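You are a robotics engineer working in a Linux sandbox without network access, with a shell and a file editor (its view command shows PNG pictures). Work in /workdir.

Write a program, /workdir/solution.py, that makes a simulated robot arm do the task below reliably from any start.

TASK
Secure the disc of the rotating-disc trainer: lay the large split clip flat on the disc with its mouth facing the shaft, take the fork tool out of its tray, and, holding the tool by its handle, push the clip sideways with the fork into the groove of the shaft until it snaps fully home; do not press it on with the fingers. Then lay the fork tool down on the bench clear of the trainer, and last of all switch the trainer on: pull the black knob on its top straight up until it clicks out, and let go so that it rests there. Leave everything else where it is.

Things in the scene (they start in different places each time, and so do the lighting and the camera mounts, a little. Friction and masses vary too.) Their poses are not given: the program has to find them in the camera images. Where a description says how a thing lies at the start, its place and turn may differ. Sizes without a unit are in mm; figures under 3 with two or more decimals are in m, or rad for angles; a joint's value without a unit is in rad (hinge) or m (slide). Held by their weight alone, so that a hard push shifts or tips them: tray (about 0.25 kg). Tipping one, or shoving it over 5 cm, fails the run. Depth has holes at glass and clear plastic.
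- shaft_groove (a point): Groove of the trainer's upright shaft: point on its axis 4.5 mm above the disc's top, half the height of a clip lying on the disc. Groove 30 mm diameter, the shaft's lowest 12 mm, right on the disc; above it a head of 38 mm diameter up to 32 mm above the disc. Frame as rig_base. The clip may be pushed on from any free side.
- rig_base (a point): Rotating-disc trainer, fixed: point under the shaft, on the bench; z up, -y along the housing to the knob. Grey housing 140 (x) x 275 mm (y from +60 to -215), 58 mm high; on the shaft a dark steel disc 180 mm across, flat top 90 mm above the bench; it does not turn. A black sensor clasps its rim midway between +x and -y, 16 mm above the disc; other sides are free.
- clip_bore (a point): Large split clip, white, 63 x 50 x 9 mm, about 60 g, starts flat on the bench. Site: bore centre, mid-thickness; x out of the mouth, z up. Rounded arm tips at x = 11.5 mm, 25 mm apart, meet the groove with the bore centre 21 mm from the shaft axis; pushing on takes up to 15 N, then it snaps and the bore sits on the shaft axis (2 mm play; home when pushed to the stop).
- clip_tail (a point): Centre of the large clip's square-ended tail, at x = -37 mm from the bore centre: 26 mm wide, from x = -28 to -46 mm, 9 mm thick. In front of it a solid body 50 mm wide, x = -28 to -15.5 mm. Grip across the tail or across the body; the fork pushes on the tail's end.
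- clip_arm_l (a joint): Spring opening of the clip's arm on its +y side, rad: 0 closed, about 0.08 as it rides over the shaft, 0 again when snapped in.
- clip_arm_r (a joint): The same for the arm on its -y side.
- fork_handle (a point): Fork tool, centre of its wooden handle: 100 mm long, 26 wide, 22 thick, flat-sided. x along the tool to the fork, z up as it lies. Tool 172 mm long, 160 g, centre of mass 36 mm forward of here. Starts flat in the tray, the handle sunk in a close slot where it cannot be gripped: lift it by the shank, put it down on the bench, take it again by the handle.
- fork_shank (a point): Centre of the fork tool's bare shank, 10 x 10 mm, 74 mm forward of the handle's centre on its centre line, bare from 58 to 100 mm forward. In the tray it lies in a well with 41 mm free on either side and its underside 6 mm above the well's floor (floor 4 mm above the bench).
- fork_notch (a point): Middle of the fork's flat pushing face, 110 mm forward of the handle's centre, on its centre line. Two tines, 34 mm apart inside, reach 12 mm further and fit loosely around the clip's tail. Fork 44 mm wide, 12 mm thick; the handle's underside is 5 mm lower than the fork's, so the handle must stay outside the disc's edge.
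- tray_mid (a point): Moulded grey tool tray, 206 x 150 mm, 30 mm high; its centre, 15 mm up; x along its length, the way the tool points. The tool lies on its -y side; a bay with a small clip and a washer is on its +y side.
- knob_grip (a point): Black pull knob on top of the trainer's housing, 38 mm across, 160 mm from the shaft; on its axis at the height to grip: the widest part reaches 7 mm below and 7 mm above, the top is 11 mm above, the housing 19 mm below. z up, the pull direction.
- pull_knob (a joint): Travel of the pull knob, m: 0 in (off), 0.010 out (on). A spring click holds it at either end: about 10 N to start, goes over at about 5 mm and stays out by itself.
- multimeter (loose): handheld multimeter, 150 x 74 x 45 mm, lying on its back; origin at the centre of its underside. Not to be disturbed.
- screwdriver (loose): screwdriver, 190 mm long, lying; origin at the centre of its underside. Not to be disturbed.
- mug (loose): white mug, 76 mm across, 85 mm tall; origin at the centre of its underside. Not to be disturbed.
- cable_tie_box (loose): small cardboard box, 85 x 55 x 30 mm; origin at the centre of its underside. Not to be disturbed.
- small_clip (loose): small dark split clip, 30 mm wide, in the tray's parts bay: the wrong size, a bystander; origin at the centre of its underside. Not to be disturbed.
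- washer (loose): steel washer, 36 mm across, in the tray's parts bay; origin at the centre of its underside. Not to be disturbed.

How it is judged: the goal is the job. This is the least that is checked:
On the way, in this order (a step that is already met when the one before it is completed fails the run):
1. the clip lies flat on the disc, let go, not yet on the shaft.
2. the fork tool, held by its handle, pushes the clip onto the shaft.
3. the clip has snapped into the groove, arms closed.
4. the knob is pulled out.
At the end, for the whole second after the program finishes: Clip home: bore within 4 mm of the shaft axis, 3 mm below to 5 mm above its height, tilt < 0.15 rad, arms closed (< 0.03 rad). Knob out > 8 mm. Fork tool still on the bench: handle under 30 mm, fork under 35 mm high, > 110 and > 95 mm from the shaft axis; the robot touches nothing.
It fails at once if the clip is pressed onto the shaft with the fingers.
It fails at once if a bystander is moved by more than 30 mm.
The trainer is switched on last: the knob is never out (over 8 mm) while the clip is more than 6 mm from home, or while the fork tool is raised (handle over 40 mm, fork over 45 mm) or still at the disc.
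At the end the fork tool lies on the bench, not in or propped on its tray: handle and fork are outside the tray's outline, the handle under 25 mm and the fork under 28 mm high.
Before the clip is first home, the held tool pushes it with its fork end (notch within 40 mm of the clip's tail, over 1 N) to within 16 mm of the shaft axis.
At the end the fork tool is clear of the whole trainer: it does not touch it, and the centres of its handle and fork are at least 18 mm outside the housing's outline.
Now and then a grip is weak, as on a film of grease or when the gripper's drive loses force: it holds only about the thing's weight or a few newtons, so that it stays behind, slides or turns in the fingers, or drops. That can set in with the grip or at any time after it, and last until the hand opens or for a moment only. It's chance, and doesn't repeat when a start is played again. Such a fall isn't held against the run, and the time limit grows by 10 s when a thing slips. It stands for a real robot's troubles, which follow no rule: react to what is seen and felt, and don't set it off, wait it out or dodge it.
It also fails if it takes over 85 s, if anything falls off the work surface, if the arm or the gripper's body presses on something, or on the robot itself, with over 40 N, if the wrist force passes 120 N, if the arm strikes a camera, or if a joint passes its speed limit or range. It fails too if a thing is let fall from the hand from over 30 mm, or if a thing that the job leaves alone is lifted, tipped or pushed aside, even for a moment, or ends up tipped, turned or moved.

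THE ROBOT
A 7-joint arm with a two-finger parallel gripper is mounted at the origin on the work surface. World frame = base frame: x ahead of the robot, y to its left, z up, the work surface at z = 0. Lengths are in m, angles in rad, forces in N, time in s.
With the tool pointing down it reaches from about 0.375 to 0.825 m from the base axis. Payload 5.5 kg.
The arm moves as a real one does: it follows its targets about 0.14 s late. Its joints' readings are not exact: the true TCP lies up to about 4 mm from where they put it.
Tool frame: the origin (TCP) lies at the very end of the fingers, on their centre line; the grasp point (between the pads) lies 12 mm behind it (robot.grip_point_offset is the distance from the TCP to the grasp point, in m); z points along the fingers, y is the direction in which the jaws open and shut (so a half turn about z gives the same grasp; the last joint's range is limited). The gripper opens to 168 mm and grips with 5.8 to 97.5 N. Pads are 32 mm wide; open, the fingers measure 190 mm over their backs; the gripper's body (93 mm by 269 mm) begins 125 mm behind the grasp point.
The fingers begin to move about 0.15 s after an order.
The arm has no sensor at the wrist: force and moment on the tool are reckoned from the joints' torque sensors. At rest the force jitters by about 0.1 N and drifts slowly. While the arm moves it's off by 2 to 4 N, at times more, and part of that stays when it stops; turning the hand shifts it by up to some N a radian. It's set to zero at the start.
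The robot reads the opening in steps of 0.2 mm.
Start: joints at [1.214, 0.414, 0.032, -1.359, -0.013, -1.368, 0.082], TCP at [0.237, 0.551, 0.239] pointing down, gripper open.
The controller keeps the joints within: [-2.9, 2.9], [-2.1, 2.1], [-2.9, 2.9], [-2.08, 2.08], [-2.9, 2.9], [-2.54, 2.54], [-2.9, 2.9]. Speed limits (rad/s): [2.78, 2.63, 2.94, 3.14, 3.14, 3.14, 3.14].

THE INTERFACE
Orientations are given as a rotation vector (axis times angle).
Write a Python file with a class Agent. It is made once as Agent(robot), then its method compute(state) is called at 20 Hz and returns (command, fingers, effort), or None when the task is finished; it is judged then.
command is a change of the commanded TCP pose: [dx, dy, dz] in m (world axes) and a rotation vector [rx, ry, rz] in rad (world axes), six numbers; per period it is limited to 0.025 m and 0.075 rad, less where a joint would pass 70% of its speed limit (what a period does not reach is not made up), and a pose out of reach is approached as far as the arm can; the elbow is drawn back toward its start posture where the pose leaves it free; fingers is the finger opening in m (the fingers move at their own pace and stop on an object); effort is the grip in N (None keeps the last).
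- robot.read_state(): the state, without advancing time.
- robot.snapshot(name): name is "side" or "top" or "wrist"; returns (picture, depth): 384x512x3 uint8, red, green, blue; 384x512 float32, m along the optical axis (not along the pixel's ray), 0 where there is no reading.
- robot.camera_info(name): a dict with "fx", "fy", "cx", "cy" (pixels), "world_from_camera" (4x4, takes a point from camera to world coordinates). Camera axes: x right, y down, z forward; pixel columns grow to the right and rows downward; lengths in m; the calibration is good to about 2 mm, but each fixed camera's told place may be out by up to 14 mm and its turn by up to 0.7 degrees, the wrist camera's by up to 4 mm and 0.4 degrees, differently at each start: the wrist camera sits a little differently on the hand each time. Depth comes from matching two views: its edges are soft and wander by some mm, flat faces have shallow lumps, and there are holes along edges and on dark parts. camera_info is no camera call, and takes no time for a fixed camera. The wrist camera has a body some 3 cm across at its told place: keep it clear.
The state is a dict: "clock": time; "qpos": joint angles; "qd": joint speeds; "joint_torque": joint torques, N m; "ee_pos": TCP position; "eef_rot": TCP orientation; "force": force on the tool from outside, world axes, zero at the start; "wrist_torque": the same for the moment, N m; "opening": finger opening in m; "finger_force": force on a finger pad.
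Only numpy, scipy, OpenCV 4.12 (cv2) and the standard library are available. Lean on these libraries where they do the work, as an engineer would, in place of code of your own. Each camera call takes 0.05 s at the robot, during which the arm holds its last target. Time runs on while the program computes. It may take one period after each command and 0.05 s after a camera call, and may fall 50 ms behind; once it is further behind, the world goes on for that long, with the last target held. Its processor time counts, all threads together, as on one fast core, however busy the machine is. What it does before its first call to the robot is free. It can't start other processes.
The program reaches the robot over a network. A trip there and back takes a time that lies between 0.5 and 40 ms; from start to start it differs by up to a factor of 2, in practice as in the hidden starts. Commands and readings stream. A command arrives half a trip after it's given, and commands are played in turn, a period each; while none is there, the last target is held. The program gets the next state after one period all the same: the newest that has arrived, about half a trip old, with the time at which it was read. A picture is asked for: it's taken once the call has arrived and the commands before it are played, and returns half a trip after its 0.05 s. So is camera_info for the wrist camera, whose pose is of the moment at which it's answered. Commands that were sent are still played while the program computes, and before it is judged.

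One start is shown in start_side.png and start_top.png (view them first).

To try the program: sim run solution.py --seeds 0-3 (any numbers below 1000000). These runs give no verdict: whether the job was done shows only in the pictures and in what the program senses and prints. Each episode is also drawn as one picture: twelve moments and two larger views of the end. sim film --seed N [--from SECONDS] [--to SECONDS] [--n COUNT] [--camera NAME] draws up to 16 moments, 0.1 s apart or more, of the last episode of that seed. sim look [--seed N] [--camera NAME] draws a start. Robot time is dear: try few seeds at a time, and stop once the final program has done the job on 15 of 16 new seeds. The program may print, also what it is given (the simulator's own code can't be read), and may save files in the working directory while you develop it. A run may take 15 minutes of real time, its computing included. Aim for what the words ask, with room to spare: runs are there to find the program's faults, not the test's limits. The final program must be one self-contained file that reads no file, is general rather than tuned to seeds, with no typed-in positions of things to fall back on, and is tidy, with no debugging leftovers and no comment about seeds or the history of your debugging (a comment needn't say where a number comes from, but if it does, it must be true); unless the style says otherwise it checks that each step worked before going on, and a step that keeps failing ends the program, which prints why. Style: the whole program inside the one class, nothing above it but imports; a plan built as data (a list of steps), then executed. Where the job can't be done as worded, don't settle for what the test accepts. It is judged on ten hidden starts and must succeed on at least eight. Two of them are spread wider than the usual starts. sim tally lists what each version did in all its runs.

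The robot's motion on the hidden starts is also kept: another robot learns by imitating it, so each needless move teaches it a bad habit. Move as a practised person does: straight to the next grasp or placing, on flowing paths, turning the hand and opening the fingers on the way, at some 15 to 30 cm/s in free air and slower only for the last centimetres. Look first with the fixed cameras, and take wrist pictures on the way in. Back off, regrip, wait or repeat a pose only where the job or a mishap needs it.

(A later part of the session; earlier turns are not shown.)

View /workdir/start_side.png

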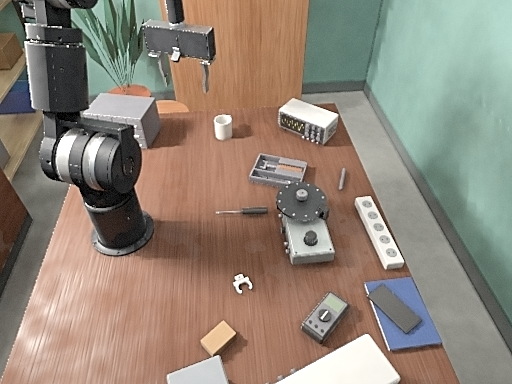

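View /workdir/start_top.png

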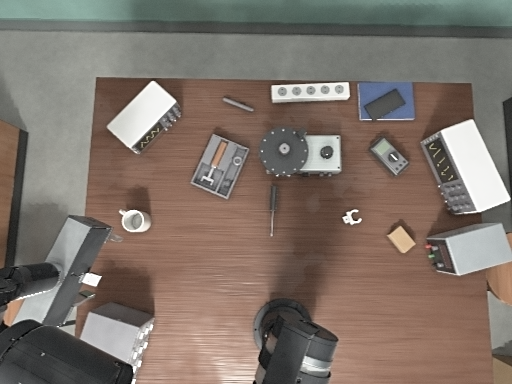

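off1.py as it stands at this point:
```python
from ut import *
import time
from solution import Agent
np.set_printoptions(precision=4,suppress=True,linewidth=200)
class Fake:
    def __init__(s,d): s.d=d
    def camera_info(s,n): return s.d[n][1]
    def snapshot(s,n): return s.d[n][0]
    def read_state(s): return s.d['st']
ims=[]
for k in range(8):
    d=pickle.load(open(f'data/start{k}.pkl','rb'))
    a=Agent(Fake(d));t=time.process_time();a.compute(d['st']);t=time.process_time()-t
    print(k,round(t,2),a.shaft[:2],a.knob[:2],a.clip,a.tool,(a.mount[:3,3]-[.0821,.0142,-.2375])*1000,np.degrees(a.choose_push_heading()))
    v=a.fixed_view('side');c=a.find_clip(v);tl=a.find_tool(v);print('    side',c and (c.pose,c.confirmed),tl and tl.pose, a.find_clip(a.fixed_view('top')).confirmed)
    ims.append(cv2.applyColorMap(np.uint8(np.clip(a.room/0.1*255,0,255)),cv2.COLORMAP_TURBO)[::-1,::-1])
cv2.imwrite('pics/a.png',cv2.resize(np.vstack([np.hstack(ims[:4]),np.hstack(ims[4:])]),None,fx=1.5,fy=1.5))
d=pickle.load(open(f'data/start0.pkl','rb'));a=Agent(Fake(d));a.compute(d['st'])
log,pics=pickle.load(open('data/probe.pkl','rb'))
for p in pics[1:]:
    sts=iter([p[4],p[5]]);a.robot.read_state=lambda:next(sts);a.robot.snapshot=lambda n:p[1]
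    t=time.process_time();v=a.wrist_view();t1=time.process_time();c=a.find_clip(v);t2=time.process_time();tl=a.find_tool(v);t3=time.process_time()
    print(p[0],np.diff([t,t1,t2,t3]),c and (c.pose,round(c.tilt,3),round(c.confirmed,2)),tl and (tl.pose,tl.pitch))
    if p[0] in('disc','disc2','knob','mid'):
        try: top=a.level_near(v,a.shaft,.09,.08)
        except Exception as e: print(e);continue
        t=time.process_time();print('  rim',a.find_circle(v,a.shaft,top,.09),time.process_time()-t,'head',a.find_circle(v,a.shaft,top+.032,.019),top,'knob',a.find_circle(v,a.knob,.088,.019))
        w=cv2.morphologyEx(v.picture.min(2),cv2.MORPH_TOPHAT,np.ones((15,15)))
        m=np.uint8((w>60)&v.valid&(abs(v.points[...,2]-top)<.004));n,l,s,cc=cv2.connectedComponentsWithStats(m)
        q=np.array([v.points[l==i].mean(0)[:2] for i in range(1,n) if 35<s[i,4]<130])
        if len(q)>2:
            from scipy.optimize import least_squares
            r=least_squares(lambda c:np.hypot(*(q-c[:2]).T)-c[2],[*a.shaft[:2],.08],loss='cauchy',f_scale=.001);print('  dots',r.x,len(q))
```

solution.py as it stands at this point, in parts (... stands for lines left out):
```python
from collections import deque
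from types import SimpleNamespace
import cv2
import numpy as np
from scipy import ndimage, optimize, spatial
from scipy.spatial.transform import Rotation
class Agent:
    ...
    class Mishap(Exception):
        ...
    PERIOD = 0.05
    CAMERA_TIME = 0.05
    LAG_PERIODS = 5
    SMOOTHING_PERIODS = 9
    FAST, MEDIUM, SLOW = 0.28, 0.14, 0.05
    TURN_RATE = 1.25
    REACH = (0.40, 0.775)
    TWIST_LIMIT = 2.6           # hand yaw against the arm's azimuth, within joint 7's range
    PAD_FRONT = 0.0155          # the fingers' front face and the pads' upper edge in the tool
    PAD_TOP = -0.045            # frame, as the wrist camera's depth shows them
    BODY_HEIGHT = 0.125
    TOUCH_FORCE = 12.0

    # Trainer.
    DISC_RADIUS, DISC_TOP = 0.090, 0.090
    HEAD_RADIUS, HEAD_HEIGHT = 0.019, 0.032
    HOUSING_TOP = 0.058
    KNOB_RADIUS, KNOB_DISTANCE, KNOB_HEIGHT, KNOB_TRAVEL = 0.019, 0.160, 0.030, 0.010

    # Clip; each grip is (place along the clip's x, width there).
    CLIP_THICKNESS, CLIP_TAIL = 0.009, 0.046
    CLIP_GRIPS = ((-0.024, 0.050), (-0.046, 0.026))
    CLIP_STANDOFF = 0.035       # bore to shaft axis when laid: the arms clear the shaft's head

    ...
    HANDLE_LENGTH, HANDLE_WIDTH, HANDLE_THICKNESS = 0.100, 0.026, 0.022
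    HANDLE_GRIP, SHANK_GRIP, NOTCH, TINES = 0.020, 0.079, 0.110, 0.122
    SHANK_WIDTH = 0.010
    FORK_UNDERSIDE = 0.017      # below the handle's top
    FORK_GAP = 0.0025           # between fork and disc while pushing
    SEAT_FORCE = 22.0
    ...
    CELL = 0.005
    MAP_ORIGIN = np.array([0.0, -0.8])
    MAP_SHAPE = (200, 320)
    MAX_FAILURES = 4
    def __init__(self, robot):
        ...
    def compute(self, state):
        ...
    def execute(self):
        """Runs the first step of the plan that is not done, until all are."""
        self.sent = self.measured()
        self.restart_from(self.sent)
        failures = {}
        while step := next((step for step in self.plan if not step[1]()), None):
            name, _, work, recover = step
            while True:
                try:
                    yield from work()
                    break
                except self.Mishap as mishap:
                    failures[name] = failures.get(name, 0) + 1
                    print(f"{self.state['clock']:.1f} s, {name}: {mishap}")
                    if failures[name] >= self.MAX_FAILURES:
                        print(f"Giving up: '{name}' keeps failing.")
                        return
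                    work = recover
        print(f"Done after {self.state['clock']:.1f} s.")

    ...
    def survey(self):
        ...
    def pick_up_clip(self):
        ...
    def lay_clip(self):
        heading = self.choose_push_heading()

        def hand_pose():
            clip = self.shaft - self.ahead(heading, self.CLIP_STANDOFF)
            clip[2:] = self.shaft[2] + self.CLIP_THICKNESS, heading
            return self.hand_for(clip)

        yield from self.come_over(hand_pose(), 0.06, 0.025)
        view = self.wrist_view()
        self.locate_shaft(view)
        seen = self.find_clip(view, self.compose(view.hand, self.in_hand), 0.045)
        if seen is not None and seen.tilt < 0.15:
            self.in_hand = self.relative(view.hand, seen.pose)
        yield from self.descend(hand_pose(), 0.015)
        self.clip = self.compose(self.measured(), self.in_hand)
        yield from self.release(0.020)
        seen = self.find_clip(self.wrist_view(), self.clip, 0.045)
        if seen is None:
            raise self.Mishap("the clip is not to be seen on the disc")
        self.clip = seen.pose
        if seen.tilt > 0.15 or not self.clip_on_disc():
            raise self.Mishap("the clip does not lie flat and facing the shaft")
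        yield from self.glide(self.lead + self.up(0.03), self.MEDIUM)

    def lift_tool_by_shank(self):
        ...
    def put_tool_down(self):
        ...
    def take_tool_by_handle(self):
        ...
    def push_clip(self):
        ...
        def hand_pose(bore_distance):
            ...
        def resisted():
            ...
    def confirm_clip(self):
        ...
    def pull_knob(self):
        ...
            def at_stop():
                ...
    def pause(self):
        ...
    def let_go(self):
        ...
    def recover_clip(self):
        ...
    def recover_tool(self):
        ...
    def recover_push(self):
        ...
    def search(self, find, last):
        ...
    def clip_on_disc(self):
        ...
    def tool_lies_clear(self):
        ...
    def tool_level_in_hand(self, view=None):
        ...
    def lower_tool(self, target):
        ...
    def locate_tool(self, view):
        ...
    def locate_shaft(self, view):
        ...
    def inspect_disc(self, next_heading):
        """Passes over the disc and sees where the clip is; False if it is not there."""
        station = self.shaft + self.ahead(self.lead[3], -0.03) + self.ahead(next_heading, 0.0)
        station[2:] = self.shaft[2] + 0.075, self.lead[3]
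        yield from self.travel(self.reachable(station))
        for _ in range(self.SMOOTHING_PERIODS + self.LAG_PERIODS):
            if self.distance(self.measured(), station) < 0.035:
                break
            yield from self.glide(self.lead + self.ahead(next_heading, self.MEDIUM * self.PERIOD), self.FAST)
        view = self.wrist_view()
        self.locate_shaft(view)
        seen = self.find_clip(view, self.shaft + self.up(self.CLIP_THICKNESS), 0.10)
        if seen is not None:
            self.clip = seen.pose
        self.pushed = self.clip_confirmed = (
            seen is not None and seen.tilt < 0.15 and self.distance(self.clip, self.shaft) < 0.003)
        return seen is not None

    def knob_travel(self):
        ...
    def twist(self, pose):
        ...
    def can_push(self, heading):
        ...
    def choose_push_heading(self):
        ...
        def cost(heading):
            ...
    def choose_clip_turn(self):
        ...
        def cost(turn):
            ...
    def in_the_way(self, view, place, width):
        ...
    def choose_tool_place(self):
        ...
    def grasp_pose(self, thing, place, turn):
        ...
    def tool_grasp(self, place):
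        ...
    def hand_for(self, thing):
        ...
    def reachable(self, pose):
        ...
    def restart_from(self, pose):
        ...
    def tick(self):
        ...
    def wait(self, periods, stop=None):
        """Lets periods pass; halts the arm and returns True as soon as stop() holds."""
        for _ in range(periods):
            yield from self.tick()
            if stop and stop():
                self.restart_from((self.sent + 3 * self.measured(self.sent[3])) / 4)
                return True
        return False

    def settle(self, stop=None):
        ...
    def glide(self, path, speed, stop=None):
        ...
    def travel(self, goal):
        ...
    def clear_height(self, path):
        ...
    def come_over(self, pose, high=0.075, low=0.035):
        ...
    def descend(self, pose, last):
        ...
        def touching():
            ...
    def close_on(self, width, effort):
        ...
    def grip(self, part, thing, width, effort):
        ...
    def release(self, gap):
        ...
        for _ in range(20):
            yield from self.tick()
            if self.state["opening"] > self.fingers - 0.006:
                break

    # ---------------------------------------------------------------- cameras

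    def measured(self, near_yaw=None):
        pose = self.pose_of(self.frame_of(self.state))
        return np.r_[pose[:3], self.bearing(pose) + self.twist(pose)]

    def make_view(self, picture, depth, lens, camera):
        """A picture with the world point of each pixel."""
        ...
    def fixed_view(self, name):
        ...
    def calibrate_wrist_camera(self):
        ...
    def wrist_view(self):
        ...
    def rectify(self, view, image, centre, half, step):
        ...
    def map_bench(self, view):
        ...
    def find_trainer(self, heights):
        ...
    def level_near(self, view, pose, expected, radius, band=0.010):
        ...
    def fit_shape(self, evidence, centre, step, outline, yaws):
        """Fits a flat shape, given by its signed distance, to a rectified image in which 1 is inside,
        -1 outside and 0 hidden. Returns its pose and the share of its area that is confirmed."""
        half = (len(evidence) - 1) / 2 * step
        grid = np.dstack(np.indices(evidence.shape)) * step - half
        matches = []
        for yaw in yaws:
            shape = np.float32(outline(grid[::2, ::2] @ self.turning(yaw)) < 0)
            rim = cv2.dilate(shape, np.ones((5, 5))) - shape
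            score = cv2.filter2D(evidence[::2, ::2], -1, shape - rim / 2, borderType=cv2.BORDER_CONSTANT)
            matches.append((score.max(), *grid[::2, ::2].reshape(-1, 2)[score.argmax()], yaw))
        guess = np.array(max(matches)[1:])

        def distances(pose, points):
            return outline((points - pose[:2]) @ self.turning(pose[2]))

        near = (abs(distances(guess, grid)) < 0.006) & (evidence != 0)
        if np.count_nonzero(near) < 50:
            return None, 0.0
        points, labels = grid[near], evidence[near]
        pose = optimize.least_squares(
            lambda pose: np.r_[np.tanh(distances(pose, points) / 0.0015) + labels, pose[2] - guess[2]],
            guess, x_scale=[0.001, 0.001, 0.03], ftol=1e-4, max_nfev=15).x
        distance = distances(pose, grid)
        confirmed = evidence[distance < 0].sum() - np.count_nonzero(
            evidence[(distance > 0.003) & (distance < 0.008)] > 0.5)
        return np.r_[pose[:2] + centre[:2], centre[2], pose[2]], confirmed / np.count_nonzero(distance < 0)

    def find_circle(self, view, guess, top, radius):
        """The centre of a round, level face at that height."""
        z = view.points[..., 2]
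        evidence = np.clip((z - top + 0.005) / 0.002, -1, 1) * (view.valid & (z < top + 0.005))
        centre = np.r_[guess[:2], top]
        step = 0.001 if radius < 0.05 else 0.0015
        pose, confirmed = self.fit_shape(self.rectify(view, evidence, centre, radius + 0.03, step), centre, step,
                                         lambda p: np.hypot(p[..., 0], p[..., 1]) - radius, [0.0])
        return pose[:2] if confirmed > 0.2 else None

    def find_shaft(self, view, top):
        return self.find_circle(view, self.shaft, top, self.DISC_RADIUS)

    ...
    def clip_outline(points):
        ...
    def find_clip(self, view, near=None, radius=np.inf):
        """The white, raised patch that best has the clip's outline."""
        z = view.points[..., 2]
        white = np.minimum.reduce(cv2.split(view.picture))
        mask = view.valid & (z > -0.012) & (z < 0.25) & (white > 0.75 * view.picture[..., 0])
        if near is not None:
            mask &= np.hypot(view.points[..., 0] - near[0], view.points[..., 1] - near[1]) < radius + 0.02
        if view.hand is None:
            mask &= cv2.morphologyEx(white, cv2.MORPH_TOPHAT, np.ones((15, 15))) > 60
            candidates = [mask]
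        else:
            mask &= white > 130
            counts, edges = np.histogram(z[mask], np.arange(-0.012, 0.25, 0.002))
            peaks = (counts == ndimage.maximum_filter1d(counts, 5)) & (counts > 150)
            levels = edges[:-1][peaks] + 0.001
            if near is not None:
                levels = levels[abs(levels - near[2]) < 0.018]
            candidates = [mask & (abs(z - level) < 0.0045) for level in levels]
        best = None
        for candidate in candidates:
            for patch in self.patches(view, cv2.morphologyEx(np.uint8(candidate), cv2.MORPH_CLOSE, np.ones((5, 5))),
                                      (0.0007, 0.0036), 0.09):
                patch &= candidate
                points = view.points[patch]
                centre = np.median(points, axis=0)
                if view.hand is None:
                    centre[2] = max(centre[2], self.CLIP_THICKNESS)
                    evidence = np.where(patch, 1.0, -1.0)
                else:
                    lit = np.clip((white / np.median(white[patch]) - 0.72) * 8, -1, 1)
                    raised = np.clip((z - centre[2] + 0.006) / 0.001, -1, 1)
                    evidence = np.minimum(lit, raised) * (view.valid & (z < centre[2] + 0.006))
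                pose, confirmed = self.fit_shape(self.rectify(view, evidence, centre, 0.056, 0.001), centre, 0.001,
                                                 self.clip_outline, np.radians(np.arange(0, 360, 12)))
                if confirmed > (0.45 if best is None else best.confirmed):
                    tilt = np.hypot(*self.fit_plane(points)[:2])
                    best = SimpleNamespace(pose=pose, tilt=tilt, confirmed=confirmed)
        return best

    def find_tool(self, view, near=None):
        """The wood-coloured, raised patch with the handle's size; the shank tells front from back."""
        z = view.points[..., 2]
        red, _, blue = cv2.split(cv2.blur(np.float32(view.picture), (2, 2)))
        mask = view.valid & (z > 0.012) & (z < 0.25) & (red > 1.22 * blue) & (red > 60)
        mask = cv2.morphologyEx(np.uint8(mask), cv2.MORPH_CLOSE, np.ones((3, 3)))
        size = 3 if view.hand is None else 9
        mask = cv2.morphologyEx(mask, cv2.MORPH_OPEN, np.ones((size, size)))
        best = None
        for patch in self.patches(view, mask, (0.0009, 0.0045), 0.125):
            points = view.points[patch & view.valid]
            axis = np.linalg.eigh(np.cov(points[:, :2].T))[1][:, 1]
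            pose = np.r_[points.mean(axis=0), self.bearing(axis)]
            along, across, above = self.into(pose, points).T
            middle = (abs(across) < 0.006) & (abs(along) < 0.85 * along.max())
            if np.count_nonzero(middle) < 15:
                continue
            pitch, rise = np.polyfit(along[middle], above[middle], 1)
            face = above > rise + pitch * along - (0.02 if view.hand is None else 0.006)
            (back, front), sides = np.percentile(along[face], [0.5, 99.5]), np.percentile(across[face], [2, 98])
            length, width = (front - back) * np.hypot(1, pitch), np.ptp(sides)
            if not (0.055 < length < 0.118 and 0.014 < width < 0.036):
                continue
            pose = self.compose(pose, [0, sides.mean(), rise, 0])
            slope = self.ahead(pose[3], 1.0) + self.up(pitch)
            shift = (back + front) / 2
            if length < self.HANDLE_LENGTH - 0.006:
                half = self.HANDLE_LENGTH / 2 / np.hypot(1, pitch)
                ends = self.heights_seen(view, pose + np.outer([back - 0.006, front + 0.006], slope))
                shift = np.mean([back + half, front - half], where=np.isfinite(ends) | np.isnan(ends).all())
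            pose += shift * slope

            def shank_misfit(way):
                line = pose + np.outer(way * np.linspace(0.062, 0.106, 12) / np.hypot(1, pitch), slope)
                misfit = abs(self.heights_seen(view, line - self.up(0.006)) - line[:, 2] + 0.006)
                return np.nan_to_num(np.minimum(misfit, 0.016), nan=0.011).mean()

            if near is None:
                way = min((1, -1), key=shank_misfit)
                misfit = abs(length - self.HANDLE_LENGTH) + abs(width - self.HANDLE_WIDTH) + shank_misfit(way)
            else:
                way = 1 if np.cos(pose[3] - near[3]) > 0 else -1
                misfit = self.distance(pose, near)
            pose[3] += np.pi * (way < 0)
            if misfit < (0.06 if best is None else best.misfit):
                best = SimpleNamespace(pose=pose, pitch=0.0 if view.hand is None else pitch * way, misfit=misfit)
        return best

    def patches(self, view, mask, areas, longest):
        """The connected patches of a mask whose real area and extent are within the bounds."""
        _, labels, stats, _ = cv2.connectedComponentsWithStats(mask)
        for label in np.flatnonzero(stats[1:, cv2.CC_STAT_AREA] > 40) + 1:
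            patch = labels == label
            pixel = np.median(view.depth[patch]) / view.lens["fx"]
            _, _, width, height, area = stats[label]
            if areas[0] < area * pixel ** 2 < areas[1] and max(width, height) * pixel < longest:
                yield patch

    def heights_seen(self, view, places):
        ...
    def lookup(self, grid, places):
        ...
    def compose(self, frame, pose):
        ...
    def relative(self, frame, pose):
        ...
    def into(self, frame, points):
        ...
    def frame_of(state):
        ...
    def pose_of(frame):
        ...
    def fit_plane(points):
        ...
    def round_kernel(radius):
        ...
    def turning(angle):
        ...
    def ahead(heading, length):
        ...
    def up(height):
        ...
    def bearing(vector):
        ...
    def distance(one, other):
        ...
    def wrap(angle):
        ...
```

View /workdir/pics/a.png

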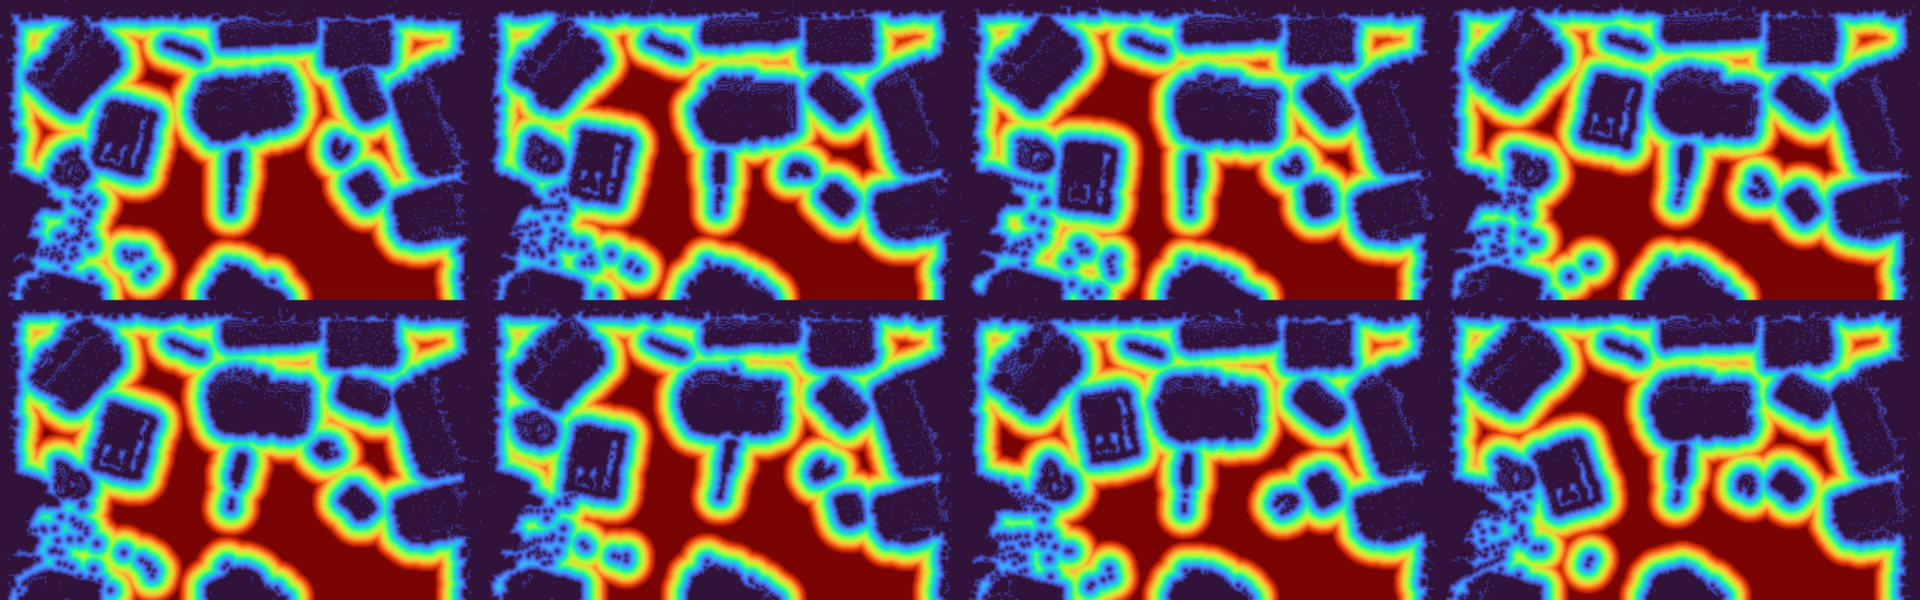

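```bash
cd /workdir; cat > ed.py <<'E'
import sys
def rep(*pairs):
    s=open('solution.py').read()
    for a,b in zip(pairs[::2],pairs[1::2]):
        assert s.count(a)==1,(s.count(a),a)
        s=s.replace(a,b)
    open('solution.py','w').write(s)
E
cat > e1.py <<'E'
from ed import rep
rep('''        return self.find_circle(view, self.shaft, top, self.DISC_RADIUS)
''','''        """The disc's centre: from its rim, then more exactly from the ring of white dots on it."""
        centre = self.find_circle(view, self.shaft, top, self.DISC_RADIUS)
        if centre is None:
            return None
        white = cv2.morphologyEx(np.minimum.reduce(cv2.split(view.picture)), cv2.MORPH_TOPHAT, np.ones((17, 17)))
        on_disc = view.valid & (abs(view.points[..., 2] - top) < 0.004)
        half, step = self.DISC_RADIUS, 0.0005
        bright, seen = (self.rectify(view, image, np.r_[centre, top], half, step)
                        for image in (white, cv2.dilate(np.uint8(on_disc), np.ones((3, 3)))))
        _, _, stats, spots = cv2.connectedComponentsWithStats(np.uint8((bright > 50) & (seen > 0.5)))
        spots, sizes = spots[:, ::-1] * step - half, stats[:, 2:4] * step
        dots = spots[(abs(sizes - self.DOT_SIZE) < 0.0013).all(axis=1)
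                     & (abs(np.hypot(*spots.T) - self.DOT_RING) < 0.005)]
        return centre + optimize.least_squares(
            lambda shift: np.r_[np.hypot(*(dots - shift).T) - self.DOT_RING, 0.2 * shift] * 1000,
            [0, 0], loss="soft_l1", f_scale=0.5, x_scale=0.001).x
''',
'''    HOUSING_TOP = 0.058
''','''    DOT_RING, DOT_SIZE = 0.078, 0.0068
    HOUSING_TOP = 0.058
''',
'''        confirmed = evidence[distance < 0].sum() - np.count_nonzero(
            evidence[(distance > 0.003) & (distance < 0.008)] > 0.5)
        return np.r_[pose[:2] + centre[:2], centre[2], pose[2]], confirmed / np.count_nonzero(distance < 0)
''','''        inside, beside = evidence[distance < -0.001], evidence[(distance > 0.002) & (distance < 0.008)]
        right = np.count_nonzero(inside > 0.3)
        wrong = np.count_nonzero(inside < -0.3) + np.count_nonzero(beside > 0.3)
        return np.r_[pose[:2] + centre[:2], centre[2], pose[2]], right / (right + wrong + 0.05 * len(inside) + 1)
''',
"Returns its pose and the share of its area that is confirmed.","Returns its pose and how well the image confirms it, 0 to 1.",
"confirmed > 0.2 else","confirmed > 0.6 else",
"(0.45 if best","(0.72 if best",
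"red, _, blue =","red, green, blue =",
"(red > 1.22 * blue) & (red > 60)","(red > 1.22 * blue) & (red > 1.08 * green) & (red > 60)",
"if misfit < (0.06 if best is None else best.misfit):","if misfit < (best.misfit if best else 0.04 if near is None else 0.07):",
'''            patch = labels == label
            pixel = np.median(view.depth[patch]) / view.lens["fx"]
            _, _, width, height, area = stats[label]
            if areas[0] < area * pixel ** 2 < areas[1] and max(width, height) * pixel < longest:
                yield patch
''','''            left, top, width, height, area = stats[label]
            box = np.s_[top:top + height, left:left + width]
            pixel = np.median(view.depth[box][labels[box] == label]) / view.lens["fx"]
            if areas[0] < area * pixel ** 2 < areas[1] and max(width, height) * pixel < longest:
                yield labels == label
''',
"self.measured(self.sent[3])","self.measured()","def measured(self, near_yaw=None):","def measured(self):",
" + self.ahead(next_heading, 0.0)","")
E
python3 e1.py; sed -i "s/print('  rim',/print('  shaft',a.find_shaft(v,top),'rim',/" off1.py; OMP_NUM_THREADS=1 python3 off1.py
cat > dbg_tail.py <<'E'


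import pickle, time as _time, os
_Base = Agent
class _Tap:
    def __init__(s, r, a): s.r=r; s.a=a
    def read_state(s):
        st=s.r.read_state(); s.a._reads.append(st); return st
    def camera_info(s,n):
        c=s.r.camera_info(n); s.a._infos[n]=c; return c
    def snapshot(s,n):
        p=s.r.snapshot(n); s.a._pics.append(dict(name=n,pic=p,i=len(s.a._reads),step=s.a._step,clock=s.a.state['clock'])); return p
class Agent(_Base):
    def __init__(s, robot):
        s._reads=[];s._pics=[];s._infos={};s._log=[];s._step='';s._ev=[]
        super().__init__(_Tap(robot,s))
        def wrap(name,f):
            def g():
                s._step=name; s._note('>>',name)
                yield from f()
            return g
        s.plan=[(n,d,wrap(n,w),wrap('R:'+r.__name__,r)) for n,d,w,r in s.plan]
    def _note(s,*a): s._ev.append('%.2f '%s.state['clock']+' '.join(np.array2string(x,precision=4,suppress_small=True) if isinstance(x,np.ndarray) else ('%.4f'%x if isinstance(x,float) else str(x)) for x in a))
    def find_clip(s,v,*a):
        r=super().find_clip(v,*a); s._note('clip',*( [r.pose,r.tilt,r.confirmed]+([ 'rel shaft',s.relative(r.pose,s.shaft)]) if r else [None])); return r
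    def find_tool(s,v,*a):
        r=super().find_tool(v,*a); s._note('tool',*( [r.pose,r.pitch]+(['in hand',s.relative(v.hand,r.pose)] if v.hand is not None else []) if r else [None])); return r
    def find_shaft(s,v,t):
        r=super().find_shaft(v,t); s._note('shaft',r,t); return r
    def knob_travel(s):
        r=super().knob_travel(); s._note('knob',s.knob,r); return r
    def grip(s,*a):
        yield from super().grip(*a); s._note('gripped',s.grip_width,s.in_hand,'err',s.measured()-s.lead)
    def compute(s,st):
        try: r=super().compute(st)
        except Exception:
            import traceback; print(traceback.format_exc()); r=None
        s._log.append(dict(st,sent=s.sent.copy(),lead=s.lead.copy(),step=s._step,fingers=s.fingers,held=s.held))
        if r is None or st['clock']>84+10*0:
            if not getattr(s,'_saved',0) or r is None:
                s._saved=1
                tag='%05d'%(int(abs(s._infos['top']['world_from_camera'][0,3])*1e7)%100000)
                pickle.dump(dict(log=s._log,pics=s._pics,reads=s._reads,infos=s._infos,mount=s.mount,ev=s._ev),open(f'data/run_{tag}.pkl','wb'))
                open(f'data/run_{tag}.txt','w').write('\n'.join(s._ev)+'\n'); print('tag',tag)
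        return r
E
cat > go.sh <<'E'
cat solution.py dbg_tail.py > dbg.py; sim run dbg.py --seeds $1
E
sh go.sh 1; cat data/run_*.txt
```

```text
0 0.57 [0.62 0.05] [ 0.6533 -0.1065] [ 0.51   -0.338   0.009   6.1108] [0.5802 0.3914 0.0264 2.9073] [1.1819 2.6472 0.9534] -100.0
    side (array([ 0.5214, -0.3483,  0.009 ,  6.1103]), np.float64(0.946236559139785)) [0.5958 0.3836 0.0252 2.7018] 0.9338437093745486
1 0.42 [ 0.61 -0.02] [ 0.6267 -0.1791] [ 0.4121 -0.2709  0.009   3.8715] [0.4865 0.4063 0.0247 2.9431] [-0.0572  0.3292  1.0511] -95.0
    side (array([ 0.4111, -0.2646,  0.009 ,  3.8262]), np.float64(0.9114982578397213)) [0.4902 0.4059 0.0288 2.9497] 0.9167186741557452
2 0.43 [ 0.62 -0.02] [ 0.6061 -0.1794] [ 0.4484 -0.2937  0.009   1.1307] [0.452  0.386  0.0229 3.0047] [ 2.4574 -0.5374 -1.1667] -90.0
    side (array([ 0.4523, -0.2863,  0.009 ,  1.1177]), np.float64(0.9279661016949152)) None 0.9241882369604476
3 0.59 [ 0.64 -0.02] [ 0.6205 -0.1788] [ 0.3763 -0.2494  0.009   0.8247] [0.6719 0.2328 0.026  2.9205] [ 1.7584 -0.9972  1.2946] -105.00000000000001
    side (array([ 0.3686, -0.2535,  0.009 ,  0.8413]), np.float64(0.9149244462844132)) None 0.9129203784269043
4 0.64 [0.64  0.005] [ 0.6288 -0.1546] [ 0.4989 -0.3037  0.009   4.8683] [0.568  0.3901 0.0238 2.8664] [-0.752   0.1141 -4.0256] -100.0
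    side (array([ 0.5025, -0.3152,  0.009 ,  4.8723]), np.float64(0.916480318034998)) None 0.9216428371180264
5 0.48 [0.635 0.025] [ 0.635 -0.135] [ 0.4418 -0.3517  0.009   5.3756] [0.5027 0.4233 0.0254 2.9513] [-2.9489 -0.8668 -1.3589] -90.0
    side (array([ 0.4388, -0.3583,  0.009 ,  5.3799]), np.float64(0.9441937101511569)) None 0.9321375609067157
6 0.51 [0.62  0.035] [ 0.6144 -0.1249] [ 0.3132 -0.277   0.009   2.1547] [ 0.6127  0.3224  0.0255 -2.9868] [-0.0116  1.0422  1.3204] -100.0
    side (array([ 0.3162, -0.2741,  0.009 ,  2.1292]), np.float64(0.9269899103139013)) [ 0.6199  0.328   0.0247 -2.9711] 0.9395164149471744
7 0.64 [ 0.62  -0.005] [ 0.6228 -0.165 ] [ 0.3685 -0.2156  0.009   2.8194] [ 0.4378  0.4017  0.026  -2.8109] [ 0.0337 -0.9584  2.7627] -85.0
    side (array([ 0.3728, -0.2128,  0.009 ,  2.8054]), np.float64(0.8365019011406845)) None 0.9354609929078014
tray [0.0076 0.1209 0.0143] None (array([0.5837, 0.3856, 0.0242, 2.9009]), np.float64(0.006083957637924597))
tray2 [0.0057 0.1325 0.0153] None (array([0.5832, 0.3859, 0.0242, 2.8946]), np.float64(0.005703338159605342))
mid [0.0066 0.2911 0.0125] None (array([0.5833, 0.3841, 0.0245, 2.8949]), np.float64(0.011919969992710215))
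  shaft [0.6194 0.0449] rim [0.6174 0.0462] 0.03385265000000004 head [0.6207 0.048 ] 0.08894077688455582 knob None
  dots [0.6197 0.0451 0.0778] 5
disc [0.0065 0.1086 0.0086] (array([0.8783, 0.0097, 0.0321, 5.444 ]), np.float64(0.162), np.float64(0.79)) None
  shaft [0.6202 0.0449] rim [0.6187 0.0441] 0.03592921199999921 head [0.62   0.0476] 0.08888144791126251 knob None
  dots [0.62   0.0452 0.0778] 5
disc2 [0.0078 0.0703 0.0068] None None
  shaft [0.6198 0.0462] rim [0.6208 0.044 ] 0.03878948500000057 head [0.6203 0.0453] 0.08873572200536728 knob None
  dots [0.6199 0.0463 0.0777] 12
knob [0.0081 0.0779 0.0051] None None
  shaft [0.6196 0.0467] rim [0.6192 0.045 ] 0.035138120999999245 head None 0.08902084827423096 knob [ 0.6564 -0.11  ]
  dots [0.6191 0.0478 0.0792] 3
mov [0.0069 0.1303 0.0145] (array([ 0.5135, -0.3423,  0.0072,  6.1146]), np.float64(0.024), np.float64(0.93)) None
clip [0.007  0.0642 0.0073] (array([ 0.5136, -0.3426,  0.0073,  6.1136]), np.float64(0.012), np.float64(0.94)) None
clip2 [0.0063 0.0696 0.0064] (array([ 0.5139, -0.3429,  0.0073,  6.109 ]), np.float64(0.019), np.float64(0.91)) None
mov [0.0061 0.0619 0.008 ] (array([ 0.5142, -0.3429,  0.0074,  6.1081]), np.float64(0.02), np.float64(0.89)) None
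mov [0.0076 0.0711 0.0075] (array([ 0.5141, -0.3426,  0.007 ,  6.11  ]), np.float64(0.021), np.float64(0.92)) None
closed [0.0073 0.131  0.0086] (array([ 0.5137, -0.3425,  0.0073,  6.1111]), np.float64(0.017), np.float64(0.93)) None
seed 1: ran (13.62 s, 0.57 s of it while the program computed)
  peaks (forces smoothed over 0.04 s; joint_speed as a share of its limit): {'wrist_N': 4.26, 'joint_speed': 0.71}
  printed:
    4.9 s, pick up the clip: the clip is not where it was expected
    7.1 s, pick up the clip: the clip is not where it was expected
    10.0 s, pick up the clip: the clip is not where it was expected
    12.2 s, pick up the clip: the clip is not where it was expected
    Giving up: 'pick up the clip' keeps failing.
    tag 73633
seed 1 drawn, picture: /workdir/pics/film_10_1.png
1 run
0.00 >> survey the bench
0.00 clip [ 0.51   -0.338   0.009   6.1108] 0.0451 0.9338 rel shaft [0.0419 0.4011 0.081  0.1724]
0.00 tool [0.5802 0.3914 0.0264 2.9073] 0.0000
0.48 >> pick up the clip
4.92 clip None
4.92 >> R:recover_clip
5.55 clip [ 0.6105 -0.0807  0.059   5.2032] 0.0217 0.8893 rel shaft [-0.1108  0.0699  0.031   1.08  ]
5.55 >> pick up the clip
7.13 clip None
7.13 >> R:recover_clip
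8.07 clip None
8.07 clip None
8.07 clip [ 0.5215 -0.3478  0.009   6.1138] 0.1326 0.9308 rel shaft [0.03   0.4087 0.081  0.1694]
8.07 >> pick up the clip
9.98 clip None
9.98 >> R:recover_clip
10.62 clip [ 0.6095 -0.0868  0.0589  5.0971] 0.0381 0.8495 rel shaft [-0.1228  0.061   0.0311  1.1861]
10.62 >> pick up the clip
12.25 clip None
```

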